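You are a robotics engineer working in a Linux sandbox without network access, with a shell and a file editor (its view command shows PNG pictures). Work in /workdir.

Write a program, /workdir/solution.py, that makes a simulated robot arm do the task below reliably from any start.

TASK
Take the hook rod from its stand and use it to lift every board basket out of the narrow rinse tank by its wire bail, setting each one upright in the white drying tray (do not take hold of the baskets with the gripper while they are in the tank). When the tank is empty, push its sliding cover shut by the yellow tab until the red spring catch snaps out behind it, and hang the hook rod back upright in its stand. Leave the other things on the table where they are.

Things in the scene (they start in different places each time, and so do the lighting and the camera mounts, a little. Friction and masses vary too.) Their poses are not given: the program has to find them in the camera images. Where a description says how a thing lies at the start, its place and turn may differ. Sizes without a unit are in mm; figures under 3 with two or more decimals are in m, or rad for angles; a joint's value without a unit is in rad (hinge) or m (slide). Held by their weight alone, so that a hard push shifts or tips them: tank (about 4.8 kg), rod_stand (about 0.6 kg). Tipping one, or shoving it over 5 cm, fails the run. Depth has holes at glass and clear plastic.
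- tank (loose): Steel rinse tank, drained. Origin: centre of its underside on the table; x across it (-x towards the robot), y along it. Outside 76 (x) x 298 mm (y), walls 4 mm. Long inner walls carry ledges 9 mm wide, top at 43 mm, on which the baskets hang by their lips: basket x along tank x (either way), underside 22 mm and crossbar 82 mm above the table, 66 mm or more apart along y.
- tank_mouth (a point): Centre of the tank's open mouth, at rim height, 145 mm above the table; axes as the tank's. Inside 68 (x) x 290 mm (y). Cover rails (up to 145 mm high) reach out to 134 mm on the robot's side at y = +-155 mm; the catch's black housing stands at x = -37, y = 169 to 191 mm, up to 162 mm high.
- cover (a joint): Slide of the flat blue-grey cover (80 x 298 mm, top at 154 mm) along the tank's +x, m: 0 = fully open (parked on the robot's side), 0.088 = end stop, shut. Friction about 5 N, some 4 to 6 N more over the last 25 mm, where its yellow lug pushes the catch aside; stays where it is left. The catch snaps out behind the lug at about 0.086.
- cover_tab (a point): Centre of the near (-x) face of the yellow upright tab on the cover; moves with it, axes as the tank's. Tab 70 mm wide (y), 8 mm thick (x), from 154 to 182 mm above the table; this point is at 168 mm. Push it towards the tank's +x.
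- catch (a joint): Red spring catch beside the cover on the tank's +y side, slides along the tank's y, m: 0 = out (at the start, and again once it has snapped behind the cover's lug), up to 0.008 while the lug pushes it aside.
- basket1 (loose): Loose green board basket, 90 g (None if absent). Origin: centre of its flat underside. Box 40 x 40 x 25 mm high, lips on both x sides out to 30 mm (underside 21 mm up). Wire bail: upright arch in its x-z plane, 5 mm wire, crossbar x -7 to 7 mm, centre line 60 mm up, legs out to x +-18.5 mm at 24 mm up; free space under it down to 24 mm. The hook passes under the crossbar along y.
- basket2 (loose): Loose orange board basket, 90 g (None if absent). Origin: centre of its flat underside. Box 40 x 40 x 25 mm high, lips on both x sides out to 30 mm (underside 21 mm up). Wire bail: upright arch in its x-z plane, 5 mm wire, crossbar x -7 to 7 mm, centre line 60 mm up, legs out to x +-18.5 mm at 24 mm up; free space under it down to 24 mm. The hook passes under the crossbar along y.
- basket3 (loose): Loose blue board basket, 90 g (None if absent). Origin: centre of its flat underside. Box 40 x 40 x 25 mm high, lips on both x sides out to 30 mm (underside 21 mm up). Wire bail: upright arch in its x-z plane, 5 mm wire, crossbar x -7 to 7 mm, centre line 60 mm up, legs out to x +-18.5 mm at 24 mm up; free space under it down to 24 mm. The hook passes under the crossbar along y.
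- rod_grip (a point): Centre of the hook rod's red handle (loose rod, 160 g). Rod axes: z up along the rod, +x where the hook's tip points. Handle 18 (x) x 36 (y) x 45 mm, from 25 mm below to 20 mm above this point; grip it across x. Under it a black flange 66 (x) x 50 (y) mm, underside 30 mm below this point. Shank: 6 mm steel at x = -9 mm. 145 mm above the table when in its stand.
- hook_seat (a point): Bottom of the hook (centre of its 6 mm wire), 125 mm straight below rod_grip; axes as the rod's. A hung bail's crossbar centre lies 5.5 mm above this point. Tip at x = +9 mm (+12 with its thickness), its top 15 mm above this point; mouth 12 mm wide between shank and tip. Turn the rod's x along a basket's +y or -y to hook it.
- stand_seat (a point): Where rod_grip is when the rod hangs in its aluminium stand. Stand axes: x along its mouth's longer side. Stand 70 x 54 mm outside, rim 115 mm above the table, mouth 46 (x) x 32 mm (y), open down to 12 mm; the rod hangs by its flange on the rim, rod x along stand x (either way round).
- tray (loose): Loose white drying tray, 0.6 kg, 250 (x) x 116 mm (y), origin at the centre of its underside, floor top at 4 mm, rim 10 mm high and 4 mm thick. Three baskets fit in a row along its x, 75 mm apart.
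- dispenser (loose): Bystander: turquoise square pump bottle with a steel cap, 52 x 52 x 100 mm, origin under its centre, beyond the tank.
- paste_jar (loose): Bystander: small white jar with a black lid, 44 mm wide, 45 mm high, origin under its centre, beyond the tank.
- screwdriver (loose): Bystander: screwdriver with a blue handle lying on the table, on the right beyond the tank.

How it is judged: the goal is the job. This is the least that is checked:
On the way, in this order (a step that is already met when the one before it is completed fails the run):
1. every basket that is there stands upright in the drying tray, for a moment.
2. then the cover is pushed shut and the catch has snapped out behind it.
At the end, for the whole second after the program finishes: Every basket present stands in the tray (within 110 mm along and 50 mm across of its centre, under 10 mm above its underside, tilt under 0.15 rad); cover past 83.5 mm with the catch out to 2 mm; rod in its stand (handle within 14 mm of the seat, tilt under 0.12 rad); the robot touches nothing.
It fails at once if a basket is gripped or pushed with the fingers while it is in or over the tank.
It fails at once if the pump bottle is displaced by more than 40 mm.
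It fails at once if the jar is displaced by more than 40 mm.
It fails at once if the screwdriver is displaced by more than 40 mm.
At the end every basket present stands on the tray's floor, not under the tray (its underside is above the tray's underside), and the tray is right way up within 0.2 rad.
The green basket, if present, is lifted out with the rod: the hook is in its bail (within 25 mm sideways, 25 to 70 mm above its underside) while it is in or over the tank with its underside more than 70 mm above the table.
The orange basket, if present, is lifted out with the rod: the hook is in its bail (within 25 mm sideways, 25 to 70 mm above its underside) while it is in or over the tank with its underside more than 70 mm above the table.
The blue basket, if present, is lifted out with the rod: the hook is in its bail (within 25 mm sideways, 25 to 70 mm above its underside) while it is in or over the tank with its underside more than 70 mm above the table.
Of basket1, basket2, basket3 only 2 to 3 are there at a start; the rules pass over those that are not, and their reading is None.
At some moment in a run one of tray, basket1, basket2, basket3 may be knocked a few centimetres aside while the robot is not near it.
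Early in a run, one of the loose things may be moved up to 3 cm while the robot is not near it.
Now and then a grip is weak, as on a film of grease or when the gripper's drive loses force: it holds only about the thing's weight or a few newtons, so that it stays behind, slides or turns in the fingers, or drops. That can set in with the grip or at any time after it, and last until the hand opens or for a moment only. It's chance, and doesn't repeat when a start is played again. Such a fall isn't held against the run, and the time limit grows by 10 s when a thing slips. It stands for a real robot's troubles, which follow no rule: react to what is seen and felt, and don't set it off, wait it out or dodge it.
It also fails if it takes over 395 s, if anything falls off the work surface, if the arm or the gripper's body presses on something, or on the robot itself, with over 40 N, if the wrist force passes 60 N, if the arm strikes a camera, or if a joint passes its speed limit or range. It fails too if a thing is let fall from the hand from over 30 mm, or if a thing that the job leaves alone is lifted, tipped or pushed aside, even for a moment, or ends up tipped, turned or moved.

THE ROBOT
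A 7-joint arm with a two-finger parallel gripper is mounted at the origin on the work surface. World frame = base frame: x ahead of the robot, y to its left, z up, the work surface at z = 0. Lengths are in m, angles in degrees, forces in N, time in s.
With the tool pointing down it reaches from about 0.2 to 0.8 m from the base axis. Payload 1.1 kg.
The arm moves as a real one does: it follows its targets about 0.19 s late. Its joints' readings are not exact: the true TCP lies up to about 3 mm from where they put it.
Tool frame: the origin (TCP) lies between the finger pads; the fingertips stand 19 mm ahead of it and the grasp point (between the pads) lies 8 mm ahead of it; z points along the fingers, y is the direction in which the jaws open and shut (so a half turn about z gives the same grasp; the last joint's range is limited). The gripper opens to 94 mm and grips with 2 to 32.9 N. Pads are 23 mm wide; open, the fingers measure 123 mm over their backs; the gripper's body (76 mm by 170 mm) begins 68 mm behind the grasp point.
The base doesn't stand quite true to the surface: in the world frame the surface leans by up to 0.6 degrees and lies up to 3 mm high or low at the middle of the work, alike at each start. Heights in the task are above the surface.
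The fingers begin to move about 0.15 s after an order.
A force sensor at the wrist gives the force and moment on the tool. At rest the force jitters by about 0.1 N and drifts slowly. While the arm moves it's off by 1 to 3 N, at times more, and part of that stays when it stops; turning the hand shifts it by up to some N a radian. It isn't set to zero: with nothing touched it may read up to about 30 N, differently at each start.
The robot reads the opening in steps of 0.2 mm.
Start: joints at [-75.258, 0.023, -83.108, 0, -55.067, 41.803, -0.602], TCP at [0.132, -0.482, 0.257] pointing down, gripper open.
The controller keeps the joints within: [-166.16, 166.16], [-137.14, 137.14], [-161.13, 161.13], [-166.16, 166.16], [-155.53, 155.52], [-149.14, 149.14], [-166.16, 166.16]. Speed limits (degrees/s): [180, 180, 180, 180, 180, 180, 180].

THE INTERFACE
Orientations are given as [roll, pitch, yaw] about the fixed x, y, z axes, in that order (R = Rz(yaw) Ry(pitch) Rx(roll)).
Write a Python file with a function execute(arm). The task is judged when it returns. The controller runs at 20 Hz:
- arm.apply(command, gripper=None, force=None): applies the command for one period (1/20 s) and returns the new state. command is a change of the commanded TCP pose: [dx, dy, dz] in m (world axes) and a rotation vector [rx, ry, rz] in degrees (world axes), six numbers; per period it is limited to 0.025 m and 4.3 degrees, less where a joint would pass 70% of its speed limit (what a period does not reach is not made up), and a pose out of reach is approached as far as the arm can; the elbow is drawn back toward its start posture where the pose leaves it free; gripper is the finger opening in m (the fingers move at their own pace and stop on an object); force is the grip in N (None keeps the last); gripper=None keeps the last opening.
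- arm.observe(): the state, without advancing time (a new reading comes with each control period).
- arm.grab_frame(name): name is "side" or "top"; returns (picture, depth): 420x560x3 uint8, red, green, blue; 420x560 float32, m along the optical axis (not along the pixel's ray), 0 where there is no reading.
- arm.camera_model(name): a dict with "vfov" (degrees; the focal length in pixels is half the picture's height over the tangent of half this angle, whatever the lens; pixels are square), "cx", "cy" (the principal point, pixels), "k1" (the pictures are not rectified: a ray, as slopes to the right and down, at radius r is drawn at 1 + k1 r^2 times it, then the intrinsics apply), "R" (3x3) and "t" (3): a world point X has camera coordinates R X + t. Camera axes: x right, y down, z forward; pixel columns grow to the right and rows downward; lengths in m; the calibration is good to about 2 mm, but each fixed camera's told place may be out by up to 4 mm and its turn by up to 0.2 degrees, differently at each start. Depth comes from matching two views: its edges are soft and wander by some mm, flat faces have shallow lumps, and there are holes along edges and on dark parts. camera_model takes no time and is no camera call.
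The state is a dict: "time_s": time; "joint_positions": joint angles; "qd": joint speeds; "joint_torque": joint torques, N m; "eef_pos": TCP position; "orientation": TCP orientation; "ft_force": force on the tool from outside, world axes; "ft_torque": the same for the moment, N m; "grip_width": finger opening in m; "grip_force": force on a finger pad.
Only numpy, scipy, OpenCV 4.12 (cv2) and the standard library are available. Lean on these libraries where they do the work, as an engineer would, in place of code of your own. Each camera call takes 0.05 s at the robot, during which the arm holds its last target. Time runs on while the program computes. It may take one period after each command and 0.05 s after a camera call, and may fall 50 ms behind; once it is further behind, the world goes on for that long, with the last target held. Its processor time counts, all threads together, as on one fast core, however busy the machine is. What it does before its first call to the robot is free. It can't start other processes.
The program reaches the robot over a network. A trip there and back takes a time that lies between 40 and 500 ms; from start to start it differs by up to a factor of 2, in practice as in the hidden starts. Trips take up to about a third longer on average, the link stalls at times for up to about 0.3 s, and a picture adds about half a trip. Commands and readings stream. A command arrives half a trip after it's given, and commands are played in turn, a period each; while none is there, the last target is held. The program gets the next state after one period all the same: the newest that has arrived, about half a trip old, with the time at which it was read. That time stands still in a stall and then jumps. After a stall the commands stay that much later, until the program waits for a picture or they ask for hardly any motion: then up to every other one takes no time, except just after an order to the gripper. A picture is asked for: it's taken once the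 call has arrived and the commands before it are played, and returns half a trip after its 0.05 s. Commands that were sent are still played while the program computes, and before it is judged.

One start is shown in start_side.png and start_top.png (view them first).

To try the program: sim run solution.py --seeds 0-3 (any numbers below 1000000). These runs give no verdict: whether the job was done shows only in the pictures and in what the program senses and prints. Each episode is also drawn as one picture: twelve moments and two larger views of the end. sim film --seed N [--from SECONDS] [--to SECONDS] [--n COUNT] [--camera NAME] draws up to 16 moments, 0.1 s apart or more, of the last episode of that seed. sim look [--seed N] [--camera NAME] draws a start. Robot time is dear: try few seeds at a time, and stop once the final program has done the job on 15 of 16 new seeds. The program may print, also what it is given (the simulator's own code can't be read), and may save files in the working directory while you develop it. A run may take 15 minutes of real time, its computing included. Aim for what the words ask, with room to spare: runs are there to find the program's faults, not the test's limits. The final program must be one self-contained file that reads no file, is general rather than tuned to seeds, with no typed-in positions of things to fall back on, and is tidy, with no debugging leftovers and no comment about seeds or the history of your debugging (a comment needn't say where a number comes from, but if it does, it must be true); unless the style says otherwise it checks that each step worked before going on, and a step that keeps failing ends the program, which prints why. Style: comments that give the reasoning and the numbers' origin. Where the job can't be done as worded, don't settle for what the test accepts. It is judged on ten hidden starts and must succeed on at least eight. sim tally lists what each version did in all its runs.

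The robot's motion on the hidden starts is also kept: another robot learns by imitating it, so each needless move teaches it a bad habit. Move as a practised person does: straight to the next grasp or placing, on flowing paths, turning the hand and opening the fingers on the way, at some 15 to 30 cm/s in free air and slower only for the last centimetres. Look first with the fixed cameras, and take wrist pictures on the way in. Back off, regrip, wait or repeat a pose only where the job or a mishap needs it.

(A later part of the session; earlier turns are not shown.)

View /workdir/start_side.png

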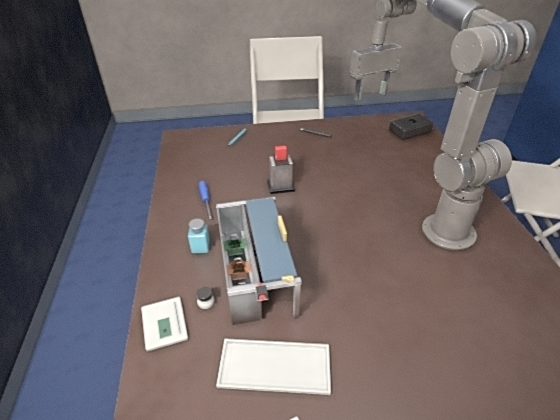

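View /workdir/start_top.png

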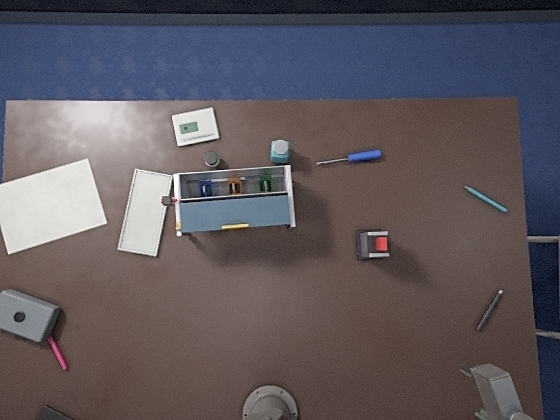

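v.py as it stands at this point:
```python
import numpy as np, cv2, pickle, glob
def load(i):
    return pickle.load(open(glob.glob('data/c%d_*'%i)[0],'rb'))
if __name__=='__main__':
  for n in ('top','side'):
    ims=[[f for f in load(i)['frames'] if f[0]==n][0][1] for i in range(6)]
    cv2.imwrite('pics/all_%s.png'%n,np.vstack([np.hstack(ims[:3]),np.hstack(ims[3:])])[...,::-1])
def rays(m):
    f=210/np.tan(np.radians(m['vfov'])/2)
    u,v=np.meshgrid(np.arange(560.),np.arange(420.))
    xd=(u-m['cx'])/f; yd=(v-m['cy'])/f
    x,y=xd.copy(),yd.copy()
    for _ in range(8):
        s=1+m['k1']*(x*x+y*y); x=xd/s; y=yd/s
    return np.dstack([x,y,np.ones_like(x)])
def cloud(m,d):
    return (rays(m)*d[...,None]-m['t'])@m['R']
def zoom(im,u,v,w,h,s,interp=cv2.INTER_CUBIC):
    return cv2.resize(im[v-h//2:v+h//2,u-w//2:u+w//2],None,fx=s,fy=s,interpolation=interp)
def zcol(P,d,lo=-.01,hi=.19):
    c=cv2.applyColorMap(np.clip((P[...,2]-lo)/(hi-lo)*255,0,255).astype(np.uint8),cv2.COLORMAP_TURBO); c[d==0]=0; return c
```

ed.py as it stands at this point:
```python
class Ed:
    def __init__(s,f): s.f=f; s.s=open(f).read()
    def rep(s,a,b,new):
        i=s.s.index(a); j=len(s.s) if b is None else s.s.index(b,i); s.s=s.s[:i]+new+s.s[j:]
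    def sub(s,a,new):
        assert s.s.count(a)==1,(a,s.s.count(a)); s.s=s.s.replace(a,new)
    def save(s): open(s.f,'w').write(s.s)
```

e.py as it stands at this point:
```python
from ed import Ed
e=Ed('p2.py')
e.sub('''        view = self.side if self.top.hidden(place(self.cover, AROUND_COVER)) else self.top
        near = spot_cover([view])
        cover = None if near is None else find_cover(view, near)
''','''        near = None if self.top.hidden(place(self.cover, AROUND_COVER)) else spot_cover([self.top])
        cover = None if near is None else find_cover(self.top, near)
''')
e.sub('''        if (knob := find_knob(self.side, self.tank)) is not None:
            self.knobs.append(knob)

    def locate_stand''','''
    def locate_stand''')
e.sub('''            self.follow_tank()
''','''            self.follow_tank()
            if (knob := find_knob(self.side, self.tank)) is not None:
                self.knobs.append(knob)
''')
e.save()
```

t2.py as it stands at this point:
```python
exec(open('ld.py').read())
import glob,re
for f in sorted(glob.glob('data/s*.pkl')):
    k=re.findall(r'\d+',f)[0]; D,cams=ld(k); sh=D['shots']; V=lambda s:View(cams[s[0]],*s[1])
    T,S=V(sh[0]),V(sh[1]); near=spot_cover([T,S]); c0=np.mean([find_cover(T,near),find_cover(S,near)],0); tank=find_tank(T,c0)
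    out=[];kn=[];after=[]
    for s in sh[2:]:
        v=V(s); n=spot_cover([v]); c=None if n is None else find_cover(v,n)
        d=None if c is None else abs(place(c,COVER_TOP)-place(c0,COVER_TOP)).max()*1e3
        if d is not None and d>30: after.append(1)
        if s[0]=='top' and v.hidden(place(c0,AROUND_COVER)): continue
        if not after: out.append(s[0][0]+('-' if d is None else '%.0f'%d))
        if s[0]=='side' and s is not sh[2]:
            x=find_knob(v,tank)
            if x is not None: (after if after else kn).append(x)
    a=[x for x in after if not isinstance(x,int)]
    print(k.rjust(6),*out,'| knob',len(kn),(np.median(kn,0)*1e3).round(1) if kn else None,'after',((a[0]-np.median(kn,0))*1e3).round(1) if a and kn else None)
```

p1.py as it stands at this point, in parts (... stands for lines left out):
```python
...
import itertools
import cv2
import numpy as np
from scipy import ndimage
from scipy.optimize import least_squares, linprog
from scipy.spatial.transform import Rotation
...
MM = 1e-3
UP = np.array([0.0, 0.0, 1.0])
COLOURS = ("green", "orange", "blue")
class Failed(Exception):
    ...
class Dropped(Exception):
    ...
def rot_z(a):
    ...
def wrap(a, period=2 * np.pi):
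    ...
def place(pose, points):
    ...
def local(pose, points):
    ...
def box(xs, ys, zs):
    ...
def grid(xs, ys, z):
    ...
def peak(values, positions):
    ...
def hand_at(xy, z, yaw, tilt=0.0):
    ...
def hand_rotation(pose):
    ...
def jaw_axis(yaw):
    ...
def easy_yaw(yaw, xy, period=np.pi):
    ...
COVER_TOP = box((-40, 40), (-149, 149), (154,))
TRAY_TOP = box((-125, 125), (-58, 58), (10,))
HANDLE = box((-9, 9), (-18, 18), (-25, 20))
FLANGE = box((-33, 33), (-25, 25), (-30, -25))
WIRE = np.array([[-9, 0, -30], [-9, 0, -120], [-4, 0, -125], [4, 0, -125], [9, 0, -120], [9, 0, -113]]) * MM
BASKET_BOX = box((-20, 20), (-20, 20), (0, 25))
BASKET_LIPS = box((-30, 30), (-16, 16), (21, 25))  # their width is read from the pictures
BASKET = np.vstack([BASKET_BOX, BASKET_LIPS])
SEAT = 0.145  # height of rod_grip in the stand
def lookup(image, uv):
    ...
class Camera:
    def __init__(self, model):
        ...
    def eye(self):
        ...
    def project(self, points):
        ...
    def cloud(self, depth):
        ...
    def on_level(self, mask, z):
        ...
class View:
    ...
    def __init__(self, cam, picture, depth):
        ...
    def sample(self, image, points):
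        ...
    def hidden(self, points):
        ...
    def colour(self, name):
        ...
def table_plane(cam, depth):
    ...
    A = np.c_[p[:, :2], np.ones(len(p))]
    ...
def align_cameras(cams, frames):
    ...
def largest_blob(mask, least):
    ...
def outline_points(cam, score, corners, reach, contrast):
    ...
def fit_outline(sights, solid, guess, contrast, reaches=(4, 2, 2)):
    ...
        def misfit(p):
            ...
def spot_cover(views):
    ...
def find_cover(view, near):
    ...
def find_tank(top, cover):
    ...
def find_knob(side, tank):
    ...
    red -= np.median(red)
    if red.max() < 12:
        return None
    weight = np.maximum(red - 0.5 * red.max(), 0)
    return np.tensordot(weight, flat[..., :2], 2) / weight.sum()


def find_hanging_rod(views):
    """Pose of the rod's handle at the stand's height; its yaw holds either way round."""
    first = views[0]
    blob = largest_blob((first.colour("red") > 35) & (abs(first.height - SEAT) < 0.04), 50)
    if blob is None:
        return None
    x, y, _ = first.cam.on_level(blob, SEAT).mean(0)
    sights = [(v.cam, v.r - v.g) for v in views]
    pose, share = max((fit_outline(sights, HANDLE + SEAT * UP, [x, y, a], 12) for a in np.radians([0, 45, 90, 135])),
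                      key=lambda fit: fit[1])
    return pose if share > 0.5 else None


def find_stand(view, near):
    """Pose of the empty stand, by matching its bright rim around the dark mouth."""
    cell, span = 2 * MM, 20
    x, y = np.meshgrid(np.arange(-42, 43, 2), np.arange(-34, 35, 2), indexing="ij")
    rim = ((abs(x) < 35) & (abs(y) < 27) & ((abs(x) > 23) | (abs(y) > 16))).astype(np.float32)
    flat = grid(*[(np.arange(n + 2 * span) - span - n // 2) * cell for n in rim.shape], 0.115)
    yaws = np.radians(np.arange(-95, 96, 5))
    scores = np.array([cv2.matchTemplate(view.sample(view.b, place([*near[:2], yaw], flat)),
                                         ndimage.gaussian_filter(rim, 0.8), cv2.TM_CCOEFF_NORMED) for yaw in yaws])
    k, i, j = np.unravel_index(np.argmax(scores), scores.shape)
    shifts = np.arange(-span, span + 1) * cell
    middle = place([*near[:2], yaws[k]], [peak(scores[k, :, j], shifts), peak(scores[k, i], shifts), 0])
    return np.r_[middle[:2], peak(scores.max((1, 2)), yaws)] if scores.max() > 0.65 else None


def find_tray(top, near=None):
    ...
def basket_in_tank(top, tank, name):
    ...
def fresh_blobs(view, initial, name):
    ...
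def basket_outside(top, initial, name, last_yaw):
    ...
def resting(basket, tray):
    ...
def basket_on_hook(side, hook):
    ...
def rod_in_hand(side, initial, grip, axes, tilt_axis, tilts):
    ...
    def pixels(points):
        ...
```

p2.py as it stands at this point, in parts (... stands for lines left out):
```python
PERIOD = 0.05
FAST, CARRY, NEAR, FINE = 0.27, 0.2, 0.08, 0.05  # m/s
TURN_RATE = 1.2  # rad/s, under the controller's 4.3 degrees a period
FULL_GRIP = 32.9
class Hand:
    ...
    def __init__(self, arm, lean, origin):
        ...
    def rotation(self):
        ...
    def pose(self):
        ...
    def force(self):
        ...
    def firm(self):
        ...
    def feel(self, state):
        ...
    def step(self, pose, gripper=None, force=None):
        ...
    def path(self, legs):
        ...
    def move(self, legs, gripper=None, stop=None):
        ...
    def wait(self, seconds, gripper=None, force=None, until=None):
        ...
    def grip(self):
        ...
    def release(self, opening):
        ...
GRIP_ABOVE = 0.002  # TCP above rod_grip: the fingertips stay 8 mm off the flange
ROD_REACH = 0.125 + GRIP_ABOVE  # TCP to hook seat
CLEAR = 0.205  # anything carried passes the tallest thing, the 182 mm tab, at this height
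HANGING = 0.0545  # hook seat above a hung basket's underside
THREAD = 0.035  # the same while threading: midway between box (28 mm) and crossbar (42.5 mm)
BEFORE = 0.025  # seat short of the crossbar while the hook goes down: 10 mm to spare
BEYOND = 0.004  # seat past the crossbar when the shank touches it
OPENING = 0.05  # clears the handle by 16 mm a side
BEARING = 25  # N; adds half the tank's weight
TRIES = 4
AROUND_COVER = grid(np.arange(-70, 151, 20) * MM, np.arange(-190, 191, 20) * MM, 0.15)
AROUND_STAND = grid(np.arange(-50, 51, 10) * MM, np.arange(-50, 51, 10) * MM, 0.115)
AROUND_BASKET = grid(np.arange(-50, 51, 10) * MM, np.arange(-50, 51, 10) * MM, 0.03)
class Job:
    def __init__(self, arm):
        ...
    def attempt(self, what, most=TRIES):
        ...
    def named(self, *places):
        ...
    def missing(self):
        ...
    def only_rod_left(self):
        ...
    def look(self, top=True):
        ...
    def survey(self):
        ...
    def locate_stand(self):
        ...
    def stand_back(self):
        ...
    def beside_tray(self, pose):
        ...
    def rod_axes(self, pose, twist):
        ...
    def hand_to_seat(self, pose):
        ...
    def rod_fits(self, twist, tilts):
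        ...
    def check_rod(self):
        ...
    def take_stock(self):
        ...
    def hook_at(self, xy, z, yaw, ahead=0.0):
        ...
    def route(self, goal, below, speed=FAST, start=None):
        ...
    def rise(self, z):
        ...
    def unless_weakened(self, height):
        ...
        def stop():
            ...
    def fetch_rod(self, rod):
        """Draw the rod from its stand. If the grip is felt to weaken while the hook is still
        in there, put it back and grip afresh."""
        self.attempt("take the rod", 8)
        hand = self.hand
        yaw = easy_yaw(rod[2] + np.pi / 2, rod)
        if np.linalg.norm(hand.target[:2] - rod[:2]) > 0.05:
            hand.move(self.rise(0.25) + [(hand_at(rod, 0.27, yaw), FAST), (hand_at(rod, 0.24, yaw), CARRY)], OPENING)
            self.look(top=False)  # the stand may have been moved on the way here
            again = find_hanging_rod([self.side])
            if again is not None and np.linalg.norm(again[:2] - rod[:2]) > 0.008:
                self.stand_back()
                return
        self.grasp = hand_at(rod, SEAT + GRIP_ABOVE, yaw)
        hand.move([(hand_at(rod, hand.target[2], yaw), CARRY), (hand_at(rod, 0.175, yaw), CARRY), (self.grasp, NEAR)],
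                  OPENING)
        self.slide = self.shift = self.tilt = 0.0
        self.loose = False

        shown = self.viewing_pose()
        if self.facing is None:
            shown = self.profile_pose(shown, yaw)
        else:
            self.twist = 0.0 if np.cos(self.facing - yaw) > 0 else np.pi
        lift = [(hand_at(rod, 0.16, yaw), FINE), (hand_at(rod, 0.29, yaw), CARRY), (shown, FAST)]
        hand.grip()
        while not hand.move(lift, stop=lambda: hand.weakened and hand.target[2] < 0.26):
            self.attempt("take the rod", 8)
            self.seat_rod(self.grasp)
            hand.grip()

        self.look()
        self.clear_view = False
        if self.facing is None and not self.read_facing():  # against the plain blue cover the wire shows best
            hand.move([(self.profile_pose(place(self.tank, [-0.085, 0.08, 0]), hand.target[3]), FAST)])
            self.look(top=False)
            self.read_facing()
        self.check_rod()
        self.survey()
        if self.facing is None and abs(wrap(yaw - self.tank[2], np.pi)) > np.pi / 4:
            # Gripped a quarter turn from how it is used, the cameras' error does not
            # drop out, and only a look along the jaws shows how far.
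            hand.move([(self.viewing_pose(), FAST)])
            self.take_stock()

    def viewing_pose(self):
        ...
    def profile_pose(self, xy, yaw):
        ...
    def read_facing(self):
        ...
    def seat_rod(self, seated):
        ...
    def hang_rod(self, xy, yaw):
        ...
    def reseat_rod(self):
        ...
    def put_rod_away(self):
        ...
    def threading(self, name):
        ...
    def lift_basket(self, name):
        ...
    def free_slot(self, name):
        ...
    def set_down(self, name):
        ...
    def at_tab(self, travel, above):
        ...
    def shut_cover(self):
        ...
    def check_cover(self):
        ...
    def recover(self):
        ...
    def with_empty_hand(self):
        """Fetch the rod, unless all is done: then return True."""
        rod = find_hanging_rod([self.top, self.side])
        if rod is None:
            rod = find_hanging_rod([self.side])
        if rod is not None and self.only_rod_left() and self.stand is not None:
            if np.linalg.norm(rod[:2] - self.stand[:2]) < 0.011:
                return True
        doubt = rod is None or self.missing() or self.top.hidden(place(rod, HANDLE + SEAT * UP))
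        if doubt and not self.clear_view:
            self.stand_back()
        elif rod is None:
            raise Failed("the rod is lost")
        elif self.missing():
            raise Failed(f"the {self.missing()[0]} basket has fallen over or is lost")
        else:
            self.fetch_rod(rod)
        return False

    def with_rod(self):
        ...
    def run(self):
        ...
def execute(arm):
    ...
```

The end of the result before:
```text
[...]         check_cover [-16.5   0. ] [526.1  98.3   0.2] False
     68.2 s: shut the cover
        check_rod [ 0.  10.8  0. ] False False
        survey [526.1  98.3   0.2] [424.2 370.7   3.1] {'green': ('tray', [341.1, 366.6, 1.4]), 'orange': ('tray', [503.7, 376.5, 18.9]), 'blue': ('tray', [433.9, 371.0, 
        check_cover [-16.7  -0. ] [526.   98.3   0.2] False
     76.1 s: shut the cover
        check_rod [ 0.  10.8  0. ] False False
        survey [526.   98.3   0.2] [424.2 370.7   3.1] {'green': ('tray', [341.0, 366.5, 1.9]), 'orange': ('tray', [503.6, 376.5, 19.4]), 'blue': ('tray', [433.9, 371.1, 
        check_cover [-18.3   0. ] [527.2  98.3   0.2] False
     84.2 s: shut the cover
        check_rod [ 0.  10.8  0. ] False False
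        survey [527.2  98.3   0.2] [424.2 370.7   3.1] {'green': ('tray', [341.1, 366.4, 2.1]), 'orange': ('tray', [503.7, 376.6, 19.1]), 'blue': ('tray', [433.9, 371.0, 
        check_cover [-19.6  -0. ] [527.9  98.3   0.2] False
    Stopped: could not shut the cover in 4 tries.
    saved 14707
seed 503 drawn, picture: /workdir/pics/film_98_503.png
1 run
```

```bash
cd /workdir; cat > t2.py <<'E'
exec(open('ld.py').read())
from v import zoom
D,cams=ld(14707); sh=D['shots']; V=lambda s:View(cams[s[0]],*s[1])
for i in (0,3):
    T,S=V(sh[i]),V(sh[i+1]); print(f3(find_hanging_rod([T,S])),f3(find_hanging_rod([T])),f3(find_hanging_rod([S])))
    r=find_hanging_rod([S])
    for a in (0,45,90,135):
        p,share=fit_outline([(v.cam,v.r-v.g) for v in (T,S)],HANDLE+SEAT*UP,[*r[:2],np.radians(a)],12); print('  ',f3(p),round(share,2))
print([ (round(s['time_s'],1),s['grip_width'],tg.round(3)) for tg,p,s in D['log'] if s['grip_force']>20][0])
print([f3(find_stand(V(s),r)) for s in sh if s[0]=='top'][3:7])
row=[]
for s in (sh[0],sh[1],sh[3],sh[4]):
    c=cams[s[0]].project(np.r_[r[:2],.14]).astype(int); row.append(zoom(s[1][0],c[0],c[1],40,60,6))
for s in (sh[6],sh[8]):
    c=cams[s[0]].project(s[4][:3]-[0,0,.04]).astype(int); row.append(zoom(s[1][0],c[0],c[1],60,90,4))
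cv2.imwrite('pics/a.png',np.hstack(row)[...,::-1])
E
python3 t2.py
```

View /workdir/pics/a.png

```text
[ 428.9 -433.    82.6] [ 428.8 -431.4   82.7] [ 428.4 -440.9   82.9]
   [ 429.8 -437.6   34. ] 0.71
   [ 429.3 -436.    43.9] 0.76
   [ 428.9 -433.5   80.6] 0.83
   [ 428.5 -436.   126. ] 0.75
[ 429.2 -436.6   40.1] [ 428.6 -431.4   85.8] [ 428.2 -441.8   80.7]
   [ 429.5 -439.3   34.6] 0.77
   [ 429.5 -437.4   37. ] 0.77
   [ 428.  -440.9   81.6] 0.7
   [ 428.  -437.6  128.9] 0.75
(9.7, 0.019, array([ 0.429, -0.437,  0.147,  2.27 ,  0.   ]))
[array([ 428.9, -431. ,   -7.3]), array([ 428.9, -431. ,   -7.3]), array([ 428.9, -431. ,   -7.3]), array([ 428.9, -431. ,   -7.3])]
```

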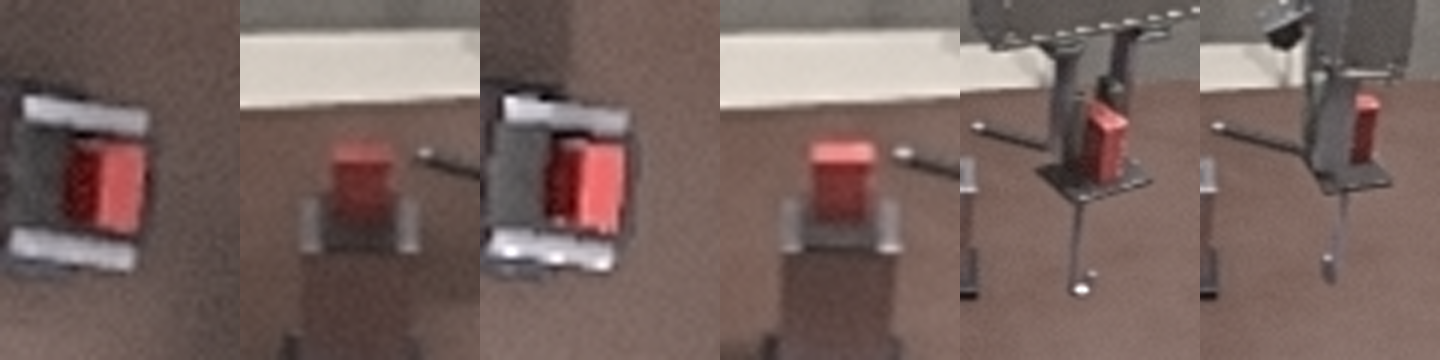

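```bash
cd /workdir; cat > t2.py <<'E'
exec(open('ld.py').read())
import glob,re
R=[]
for f in sorted(glob.glob('data/s*.pkl')):
    k=re.findall(r'\d+',f)[0]; D,cams=ld(k); sh=D['shots']; V=lambda s:View(cams[s[0]],*s[1])
    T,S=V(sh[0]),V(sh[1]); fits=[find_hanging_rod(v) for v in ([T,S],[T],[S])]; r0=next(x for x in fits if x is not None)
    st=[x for x in (find_stand(V(s),r0) for s in sh[3:] if s[0]=='top') if x is not None]
    if not st: continue
    st=np.median(st,0); e=[np.full(3,np.nan) if x is None else np.r_[(x-st)[:2]*1e3,np.degrees(wrap(x[2]-st[2]-np.pi/2,np.pi))] for x in fits]
    sc=[fit_outline([(T.cam,T.r-T.g)],HANDLE+SEAT*UP,[*r0[:2],np.radians(a)],12) for a in (0,45,90,135)]
    print(k.rjust(6),f3(st),*[x.round(0) for x in e],'hid %.2f'%T.hidden(place(r0,HANDLE+SEAT*UP)),' '.join('%d:%.2f'%(np.degrees(wrap(p[2]-st[2]-np.pi/2,np.pi)),s) for p,s in sc)); R.append(e)
print(np.sqrt(np.nanmean(np.array(R)**2,0)).round(1))
E
python3 t2.py
```

```text
 10343 [504.2 408.    1.1] [nan nan nan] [nan nan nan] [-1. -4. -4.] hid 0.00 -52:0.35 -14:0.74 3:0.86 9:0.86
  1225 [ 452.  -298.4   19.4] [-0. -4.  6.] [-0. -3. -1.] [-1. -7. 26.] hid 0.00 73:0.47 -2:0.97 -2:1.00 0:1.00
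 14707 [ 428.9 -431.    -7.4] [ 0. -2.  0.] [-0. -0.  0.] [ -0. -10.   0.] hid 0.00 -43:0.49 0:0.98 1:1.00 0:0.98
 15001 [559.5 322.    0.1] [ 0. -2. -3.] [ 1.  0. -1.] [-0. -4. -2.] hid 0.00 -54:0.44 2:0.97 0:0.97 0:0.94
 16674 [ 471.2 -391.5  -18.8] [ 1. -2. -1.] [ 0. -1. -3.] [  1.  -2. -30.] hid 0.00 -24:0.77 -2:1.00 -2:1.00 2:0.97
 18496 [ 428.5 -236.7   -5. ] [ 0. -1. -5.] [-0. -1. -2.] [-0. -3. -3.] hid 0.00 -27:0.83 -2:1.00 0:1.00 0:1.00
 18585 [566.9 384.6   2.8] [ 0. -1. -6.] [ 0.  1. -7.] [-0. -2. -6.] hid 0.00 -48:0.77 -11:0.94 -5:1.00 -4:0.97
 19276 [469.9 287.7 -15.5] [-1. -2. -0.] [-1.  2. -2.] [-2. -4.  2.] hid 0.00 -15:0.88 3:0.85 11:0.88 12:0.88
 19706 [ 371.7 -281.2   17.6] [-0. -2.  7.] [ 1. -2. -2.] [ -2.  -5. -24.] hid 0.00 63:0.31 -13:0.81 5:0.83 5:0.83
 20297 [553.2 451.4 -27. ] [-2.  0.  4.] [ 0.  1. -1.] [-4. -1.  5.] hid 0.00 -1:1.00 -1:1.00 0:1.00 32:0.74
 20798 [ 440.2 -429.1  -29.1] [ -0.  -1. -11.] [ 1. -0. -5.] [-2. -7. 10.] hid 0.00 -7:0.97 -4:1.00 -1:0.97 26:0.82
 22265 [594.6 270.8 -17. ] [-1. -1.  2.] [ 0.  1. -2.] [-1. -1.  3.] hid 0.00 -6:0.88 -3:0.88 -3:0.88 -1:0.91
 23408 [398.  324.2  16.1] [-1.  1.  6.] [ 0.  2. -5.] [-2. -1.  6.] hid 0.00 2:0.85 -5:0.97 -1:0.97 0:0.97
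 26564 [ 531.5 -224.8   27.3] [-1. -1.  2.] [-1. -0.  2.] [  3.  -3. -17.] hid 0.00 6:0.97 -6:0.97 0:1.00 0:1.00
 27979 [ 513.  -346.7   22.6] [ -1.  -2. -10.] [ 0. -1. -5.] [ -2.  -5. -31.] hid 0.00 9:0.94 -5:1.00 0:1.00 0:1.00
 28935 [567.1 314.5   1. ] [ 0. -1. -4.] [  1.   2. -14.] [-0. -2. -4.] hid 0.00 -16:0.86 -11:0.86 -10:0.80 -9:0.81
  3008 [ 451.7 -268.6   -4.4] [ -1.  -3. -11.] [-1. -2. -2.] [-2. -4. -6.] hid 0.00 -34:0.66 2:0.70 2:0.73 -4:0.73
 31935 [481.7 399.4   3.5] [-0.  1.  1.] [-0.  2.  1.] [ -0.  -2. -15.] hid 0.00 51:0.46 -2:1.00 2:1.00 2:1.00
 33049 [ 541.3 -402.8  -11.8] [-0. -2. 10.] [ 0. -1.  1.] [ -2.  -5. -13.] hid 0.00 77:0.27 1:0.92 1:0.95 1:0.97
 34281 [575.7 410.9  16.1] [ 1. -3. -1.] [ 0.  2. 14.] [ 1. -4. -4.] hid 0.00 66:0.31 -3:0.85 8:0.85 13:0.90
 34500 [496.2 288.5  -2.6] [ 0. -1. -6.] [  2.   2. -11.] [ -1.  -2. -10.] hid 0.00 -68:0.52 -6:0.79 -3:0.70 -4:0.67
 34843 [369.5 241.8  -0.1] [-2. -0. -4.] [-1.  2.  7.] [ -3.  -2. -12.] hid 0.00 85:0.48 7:0.63 8:0.57 8:0.57
 35392 [ 390.3 -413.5  -29.6] [13. 28. 12.] [13. 29. 11.] [ 12.  25. -26.] hid 0.00 -27:0.70 10:1.00 10:1.00 14:1.00
 40335 [437.7 367.7 -18.6] [-1. -0.  2.] [0. 2. 4.] [-1. -1. -5.] hid 0.00 -31:0.62 -2:0.92 -2:0.92 3:0.92
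 42354 [ 434.9 -328.2   13.1] [-1.  1.  3.] [-1.  1.  2.] [ -1.  -2. -22.] hid 0.00 24:0.80 -1:0.97 1:1.00 1:1.00
  4503 [ 481.  -397.1   15.9] [-1. -1. -5.] [-0. -1. -1.] [ -2.  -4. -22.] hid 0.00 34:0.75 0:1.00 -1:1.00 -1:1.00
  5178 [ 434.  -439.8    9.3] [ 0. -1. -2.] [-1. -1. -7.] [  1.  -5. -36.] hid 0.00 85:0.41 -6:1.00 -4:1.00 -3:1.00
  5180 [ 367.1 -424.8  -23.8] [ 0. -1.  5.] [ 1. -0.  3.] [ -1.  -4. -35.] hid 0.00 -1:0.97 2:1.00 3:1.00 9:0.95
  5683 [463.1 288.2   4.4] [-0.  1. -1.] [ 0.  1. -3.] [ -1.   2. -13.] hid 0.00 83:0.44 -2:1.00 0:1.00 0:1.00
  6235 [491.4 345.7  23.2] [-1.  2. 11.] [-0.  2.  3.] [-2.  2. 18.] hid 0.00 14:0.83 -14:0.86 3:0.92 3:0.97
  6257 [ 373.4 -311.4    9.3] [ 0. -2.  9.] [ 1. -1.  4.] [ -1.  -3. -16.] hid 0.00 85:0.50 2:0.91 3:0.97 3:0.97
  6448 [494.8 339.2  10. ] [-1.  1. -1.] [ 0.  2. -9.] [-3. -1. 10.] hid 0.00 -36:0.64 -8:1.00 -6:0.94 -3:0.89
  8269 [ 434.4 -264.8   -4.3] [ 0. -1. -6.] [-0. -1. -2.] [ 0. -2. -7.] hid 0.00 -25:0.74 0:1.00 0:1.00 1:1.00
  8389 [480.3 452.9  24.9] [-1.  0.  6.] [-1.  0.  7.] [-0.  0.  6.] hid 0.00 17:0.82 -19:0.87 7:0.85 6:0.88
[[ 2.3  5.2  6. ]
 [ 2.3  5.2  5.7]
 [ 2.6  5.7 16.7]]
```

```bash
cd /workdir; cat > e.py <<'E'
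from ed import Ed
e=Ed('p1.py')
e.rep('def find_hanging_rod','def find_stand','''def find_hanging_rod(view):
    """Pose of the rod's handle at the stand's height; its yaw holds either way round."""
    blob = largest_blob((view.colour("red") > 25) & ~(abs(view.height - SEAT) > 0.04), 50)
    if blob is None:
        return None
    x, y, _ = view.cam.on_level(blob, SEAT).mean(0)
    pose, share = max((fit_outline([(view.cam, view.r - view.g)], HANDLE + SEAT * UP, [x, y, a], 12)
                       for a in np.radians([0, 45, 90, 135])), key=lambda fit: fit[1])
    return pose if share > 0.5 else None


''')
e.save()
E
python3 e.py; cat > t2.py <<'E'
exec(open('v26.py').read()); old=find_hanging_rod
exec(open('ld.py').read())
import glob,re
for f in sorted(glob.glob('data/s*.pkl')):
    k=re.findall(r'\d+',f)[0]; D,cams=ld(k); sh=D['shots']; V=lambda s:View(cams[s[0]],*s[1]); out=[]
    for s in (sh[0],sh[1],sh[2],sh[-2],sh[-1]):
        v=V(s); a,b=old([v]),find_hanging_rod(v)
        out.append('both-None' if a is None and b is None else 'new:%s'%f3(b) if a is None else 'LOST' if b is None else '%.0f/%.0f'%(np.linalg.norm((a-b)[:2])*1e3,np.degrees(wrap(a[2]-b[2],np.pi))))
    T=V(sh[0]); r=find_hanging_rod(T)
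    n=[int(0 if (b:=largest_blob((T.colour('red')>t)&m,1)) is None else b.sum()) for t,m in ((35,abs(T.height-SEAT)<.04),(25,abs(T.height-SEAT)<.04),(25,~(abs(T.height-SEAT)>.04)))]
    print(k.rjust(6),n,*out)
E
python3 t2.py
```

```text
 10343 [15, 45, 45] both-None 0/-4 0/1 both-None 1/8
  1225 [159, 186, 191] 0/-0 1/56 0/0 both-None both-None
 14124 [171, 196, 219] 1/1 0/0 0/9 1/-1 0/-0
 14707 [176, 218, 223] 0/-2 1/5 0/-2 both-None both-None
 15001 [129, 150, 160] 0/-4 0/0 0/0 1/1 0/0
 16674 [189, 223, 229] 0/0 0/-2 0/-1 both-None both-None
 18496 [139, 170, 183] 0/-0 0/5 0/0 both-None both-None
 18585 [166, 198, 213] 0/0 0/-0 2/-5 0/-0 0/-0
 19276 [151, 178, 183] 0/2 0/1 0/-0 both-None both-None
 19706 [125, 150, 152] 0/2 0/-0 0/-0 0/0 0/-0
 20297 [187, 215, 243] 0/2 0/1 0/-3 0/0 0/-1
 20798 [160, 183, 190] 0/0 0/32 0/-0 0/0 new:[ 440.2 -436.   157.3]
 22265 [137, 161, 170] 0/-1 0/2 0/-2 0/0 0/0
 23408 [162, 183, 189] 0/0 0/-1 0/4 new:[405.3 297.8   6.1] 0/0
 26564 [126, 157, 161] 0/-1 3/-36 0/-0 new:[ 527.8 -221.6   36. ] 0/0
 27979 [176, 204, 212] 0/-1 0/-0 0/0 0/-0 0/-0
 28935 [150, 172, 182] 0/0 0/-0 1/-5 both-None both-None
  3008 [120, 147, 161] 1/-1 1/-6 1/0 0/0 new:[ 453.3 -269.6   -4.6]
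 31935 [189, 226, 239] 0/0 2/-11 1/-1 0/0 0/0
 33049 [134, 166, 182] 0/-0 0/-3 0/-21 0/-0 new:[ 542.9 -405.8    0.5]
 34281 [186, 210, 219] 0/0 0/4 1/6 both-None both-None
 34500 [138, 162, 166] 2/22 0/-0 0/-0 0/-0 0/0
 34843 [107, 135, 155] 0/1 0/-9 0/-1 both-None 2/10
 35392 [200, 225, 240] 0/-0 0/1 1/-1 0/0 0/0
 40335 [191, 215, 221] 0/-0 1/-1 1/-2 0/0 12/-2
 42354 [166, 191, 203] 0/-0 0/-4 2/-11 0/-0 4/2
  4503 [165, 191, 207] 0/-2 0/-0 2/-20 0/-0 0/-1
  5178 [203, 229, 248] 0/-0 0/-3 0/-16 0/-0 0/0
  5180 [166, 206, 211] 0/4 1/-41 0/-2 0/0 new:[ 369.3 -432.2   -5.3]
  5683 [172, 204, 205] 0/-1 0/-1 0/-0 0/-0 0/-0
  6235 [202, 233, 237] 0/-0 0/-0 0/-1 0/0 0/-0
  6257 [152, 166, 172] 0/-0 0/0 1/-13 0/-0 0/-0
  6448 [176, 214, 214] 1/-3 1/7 1/6 0/-0 1/-0
  8269 [123, 159, 184] 0/-0 1/-4 0/0 0/0 0/-0
  8389 [202, 229, 237] 0/-0 0/0 0/-0 1/-11 0/-0
```

```bash
cd /workdir; cat > e.py <<'E'
from ed import Ed
e=Ed('p1.py')
e.sub('& ~(abs(view.height - SEAT) > 0.04), 50)','& (abs(view.height - SEAT) < 0.04), 30)')
e.save()
e=Ed('p2.py')
e.s=e.s.replace('find_hanging_rod([self.side])','find_hanging_rod(self.side)')
e.sub('''        rod = find_hanging_rod([self.top, self.side])
        if rod is None:
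            rod = find_hanging_rod(self.side)
''','''        rod = find_hanging_rod(self.top)
        covered = rod is None or self.top.hidden(place(rod, 1.3 * HANDLE + SEAT * UP))
        if covered:  # the side camera is second best: far off, it makes out the handle's yaw badly
            rod = find_hanging_rod(self.side)
''')
e.sub('''        doubt = rod is None or self.missing() or self.top.hidden(place(rod, HANDLE + SEAT * UP))
        if doubt and not self.clear_view:''','''        if (covered or self.missing()) and not self.clear_view:''')
e.save()
E
python3 e.py; cat > t2.py <<'E'
exec(open('ld.py').read())
import glob,re
for f in sorted(glob.glob('data/s*.pkl')):
    k=re.findall(r'\d+',f)[0]; D,cams=ld(k); sh=D['shots']; V=lambda s:View(cams[s[0]],*s[1])
    T=V(sh[0]); r=find_hanging_rod(T); cov=lambda v,r:r is None or bool(v.hidden(place(r,1.3*HANDLE+SEAT*UP)))
    st=[x for x in (find_stand(V(s),r) for s in sh[3:] if s[0]=='top') if x is not None]
    if not st: continue
    st=np.median(st,0); a,b=find_hanging_rod(V(sh[1])),find_hanging_rod(V(sh[2]))
    e=lambda x:None if x is None else round(np.linalg.norm((x-st)[:2])*1e3)
    t,s=find_hanging_rod(V(sh[-2])),find_hanging_rod(V(sh[-1]))
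    print(k.rjust(6),cov(T,r),e(r),round(np.degrees(wrap(r[2]-st[2]-np.pi/2,np.pi))),'pre',None if a is None or b is None else round(np.linalg.norm((a-b)[:2])*1e3),'| end top',e(t),cov(V(sh[-2]),t),'side',e(s))
E
python3 t2.py
```

```text
 10343 False 1 6 pre 2 | end top None True side 1
  1225 False 2 -2 pre 1 | end top None True side None
 14707 False 0 2 pre 3 | end top None True side None
 15001 False 1 2 pre 1 | end top 5 False side 5
 16674 False 1 -3 pre 0 | end top None True side None
 18496 False 1 -2 pre 0 | end top None True side None
 18585 False 2 -5 pre 3 | end top 8 True side 7
 19276 False 2 -14 pre 1 | end top None True side None
 19706 False 2 -1 pre 0 | end top 1 True side 3
 20297 False 1 -1 pre 6 | end top 4 False side 1
 20798 False 1 -5 pre 1 | end top 3 False side 7
 22265 False 1 -3 pre 0 | end top 4 False side 4
 23408 False 2 -5 pre 0 | end top None True side 4
 26564 False 1 2 pre 1 | end top 5 False side 8
 27979 False 1 -5 pre 1 | end top 5 False side 9
 28935 False 2 -6 pre 0 | end top None True side None
  3008 False 2 -2 pre 0 | end top 3 False side 2
 31935 False 2 0 pre 4 | end top 11 False side 3
 33049 False 2 11 pre 1 | end top 3 False side 3
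 34281 False 2 14 pre 1 | end top None True side None
 34500 False 5 -34 pre 0 | end top 6 False side 2
 34843 False 2 6 pre 0 | end top None True side 4
 35392 False 31 10 pre 0 | end top 2 True side 5
 40335 False 2 5 pre 1 | end top 4 False side 6
 42354 False 2 2 pre 1 | end top 9 False side 11
  4503 False 1 -1 pre 2 | end top 1 False side 2
  5178 False 1 -8 pre 1 | end top 4 False side 6
  5180 False 1 3 pre 2 | end top 5 False side 8
  5683 False 1 -2 pre 0 | end top 4 False side 2
  6235 False 2 3 pre 0 | end top 9 False side 7
  6257 False 1 4 pre 4 | end top 5 False side 7
  6448 False 1 -5 pre 1 | end top 3 False side 2
  8269 False 1 -2 pre 1 | end top 6 True side 5
  8389 False 1 7 pre 0 | end top 5 False side 4
```

```bash
cd /workdir; cat > t2.py <<'E'
exec(open('ld.py').read())
from v import zoom
import glob,re
res={};ims=[]
def fit(sights,xy,c,reach=(4,2,2)):
    return max((fit_outline(sights,HANDLE+SEAT*UP,[*xy,a],c,reach) for a in np.radians([0,45,90,135])),key=lambda f:f[1])
for f in sorted(glob.glob('data/s*.pkl')):
    k=re.findall(r'\d+',f)[0]; D,cams=ld(k); sh=D['shots']; V=lambda s:View(cams[s[0]],*s[1])
    if k=='35392': continue
    T,S=V(sh[0]),V(sh[1]); r=find_hanging_rod(T)
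    st=[x for x in (find_stand(V(s),r) for s in sh[3:] if s[0]=='top') if x is not None]
    if not st: continue
    st=np.median(st,0); xy=T.cam.on_level(largest_blob((T.colour("red")>25)&(abs(T.height-SEAT)<.04),30),SEAT).mean(0)[:2]
    nm=lambda v:100*(v.r-v.g)/(v.r+v.g+40)
    M={'r-g':fit([(T.cam,T.r-T.g)],xy,12),'red':fit([(T.cam,T.colour('red'))],xy,12),'norm':fit([(T.cam,nm(T))],xy,5),
       'r-g more':fit([(T.cam,T.r-T.g)],xy,12,(4,2,2,2,2)),'joint norm':fit([(v.cam,nm(v)) for v in (T,S)],xy,5),'joint red':fit([(v.cam,v.colour('red')) for v in (T,S)],xy,12)}
    M['top then joint']=fit_outline([(v.cam,v.r-v.g) for v in (T,S)],HANDLE+SEAT*UP,M['r-g'][0],12,(2,2))
    M['red then joint']=fit_outline([(v.cam,v.colour('red')) for v in (T,S)],HANDLE+SEAT*UP,M['red'][0],12,(2,2))
    for n,(p,s) in M.items(): res.setdefault(n,[]).append([*((p-st)[:2]*1e3),np.degrees(wrap(p[2]-st[2]-np.pi/2,np.pi)),s])
    if k in ('34500','34843','28935','34281','19276','10343'):
        c=T.cam.project(np.r_[st[:2],.14]).astype(int); ims.append(zoom(T.picture,c[0],c[1],36,36,6))
for n,v in res.items():
    v=np.array(v); print(n.ljust(15),'rms',np.sqrt((v[:,:3]**2).mean(0)).round(1),'max',abs(v[:,:3]).max(0).round(1),'min share',v[:,3].min().round(2))
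cv2.imwrite('pics/a.png',np.hstack(ims)[...,::-1])
E
python3 t2.py
```

View /workdir/pics/a.png

```text
r-g             rms [0.7 1.5 8.1] max [ 2.2  4.  34.4] min share 0.67
red             rms [ 1.6  1.3 13.1] max [ 3.   2.8 34.4] min share 0.62
norm            rms [ 1.9  4.  17.3] max [ 3.9 18.2 36.6] min share 0.43
r-g more        rms [0.7 1.4 5.4] max [ 2.1  2.9 16.2] min share 0.6
joint norm      rms [ 1.7  2.  21.6] max [ 4.1  4.4 77.9] min share 0.52
joint red       rms [ 1.3  1.5 13. ] max [ 3.2  3.5 32.1] min share 0.64
top then joint  rms [0.8 1.7 5.5] max [ 2.3  3.6 11.6] min share 0.65
red then joint  rms [1.2 1.6 9.8] max [ 2.7  3.2 25.9] min share 0.65
```

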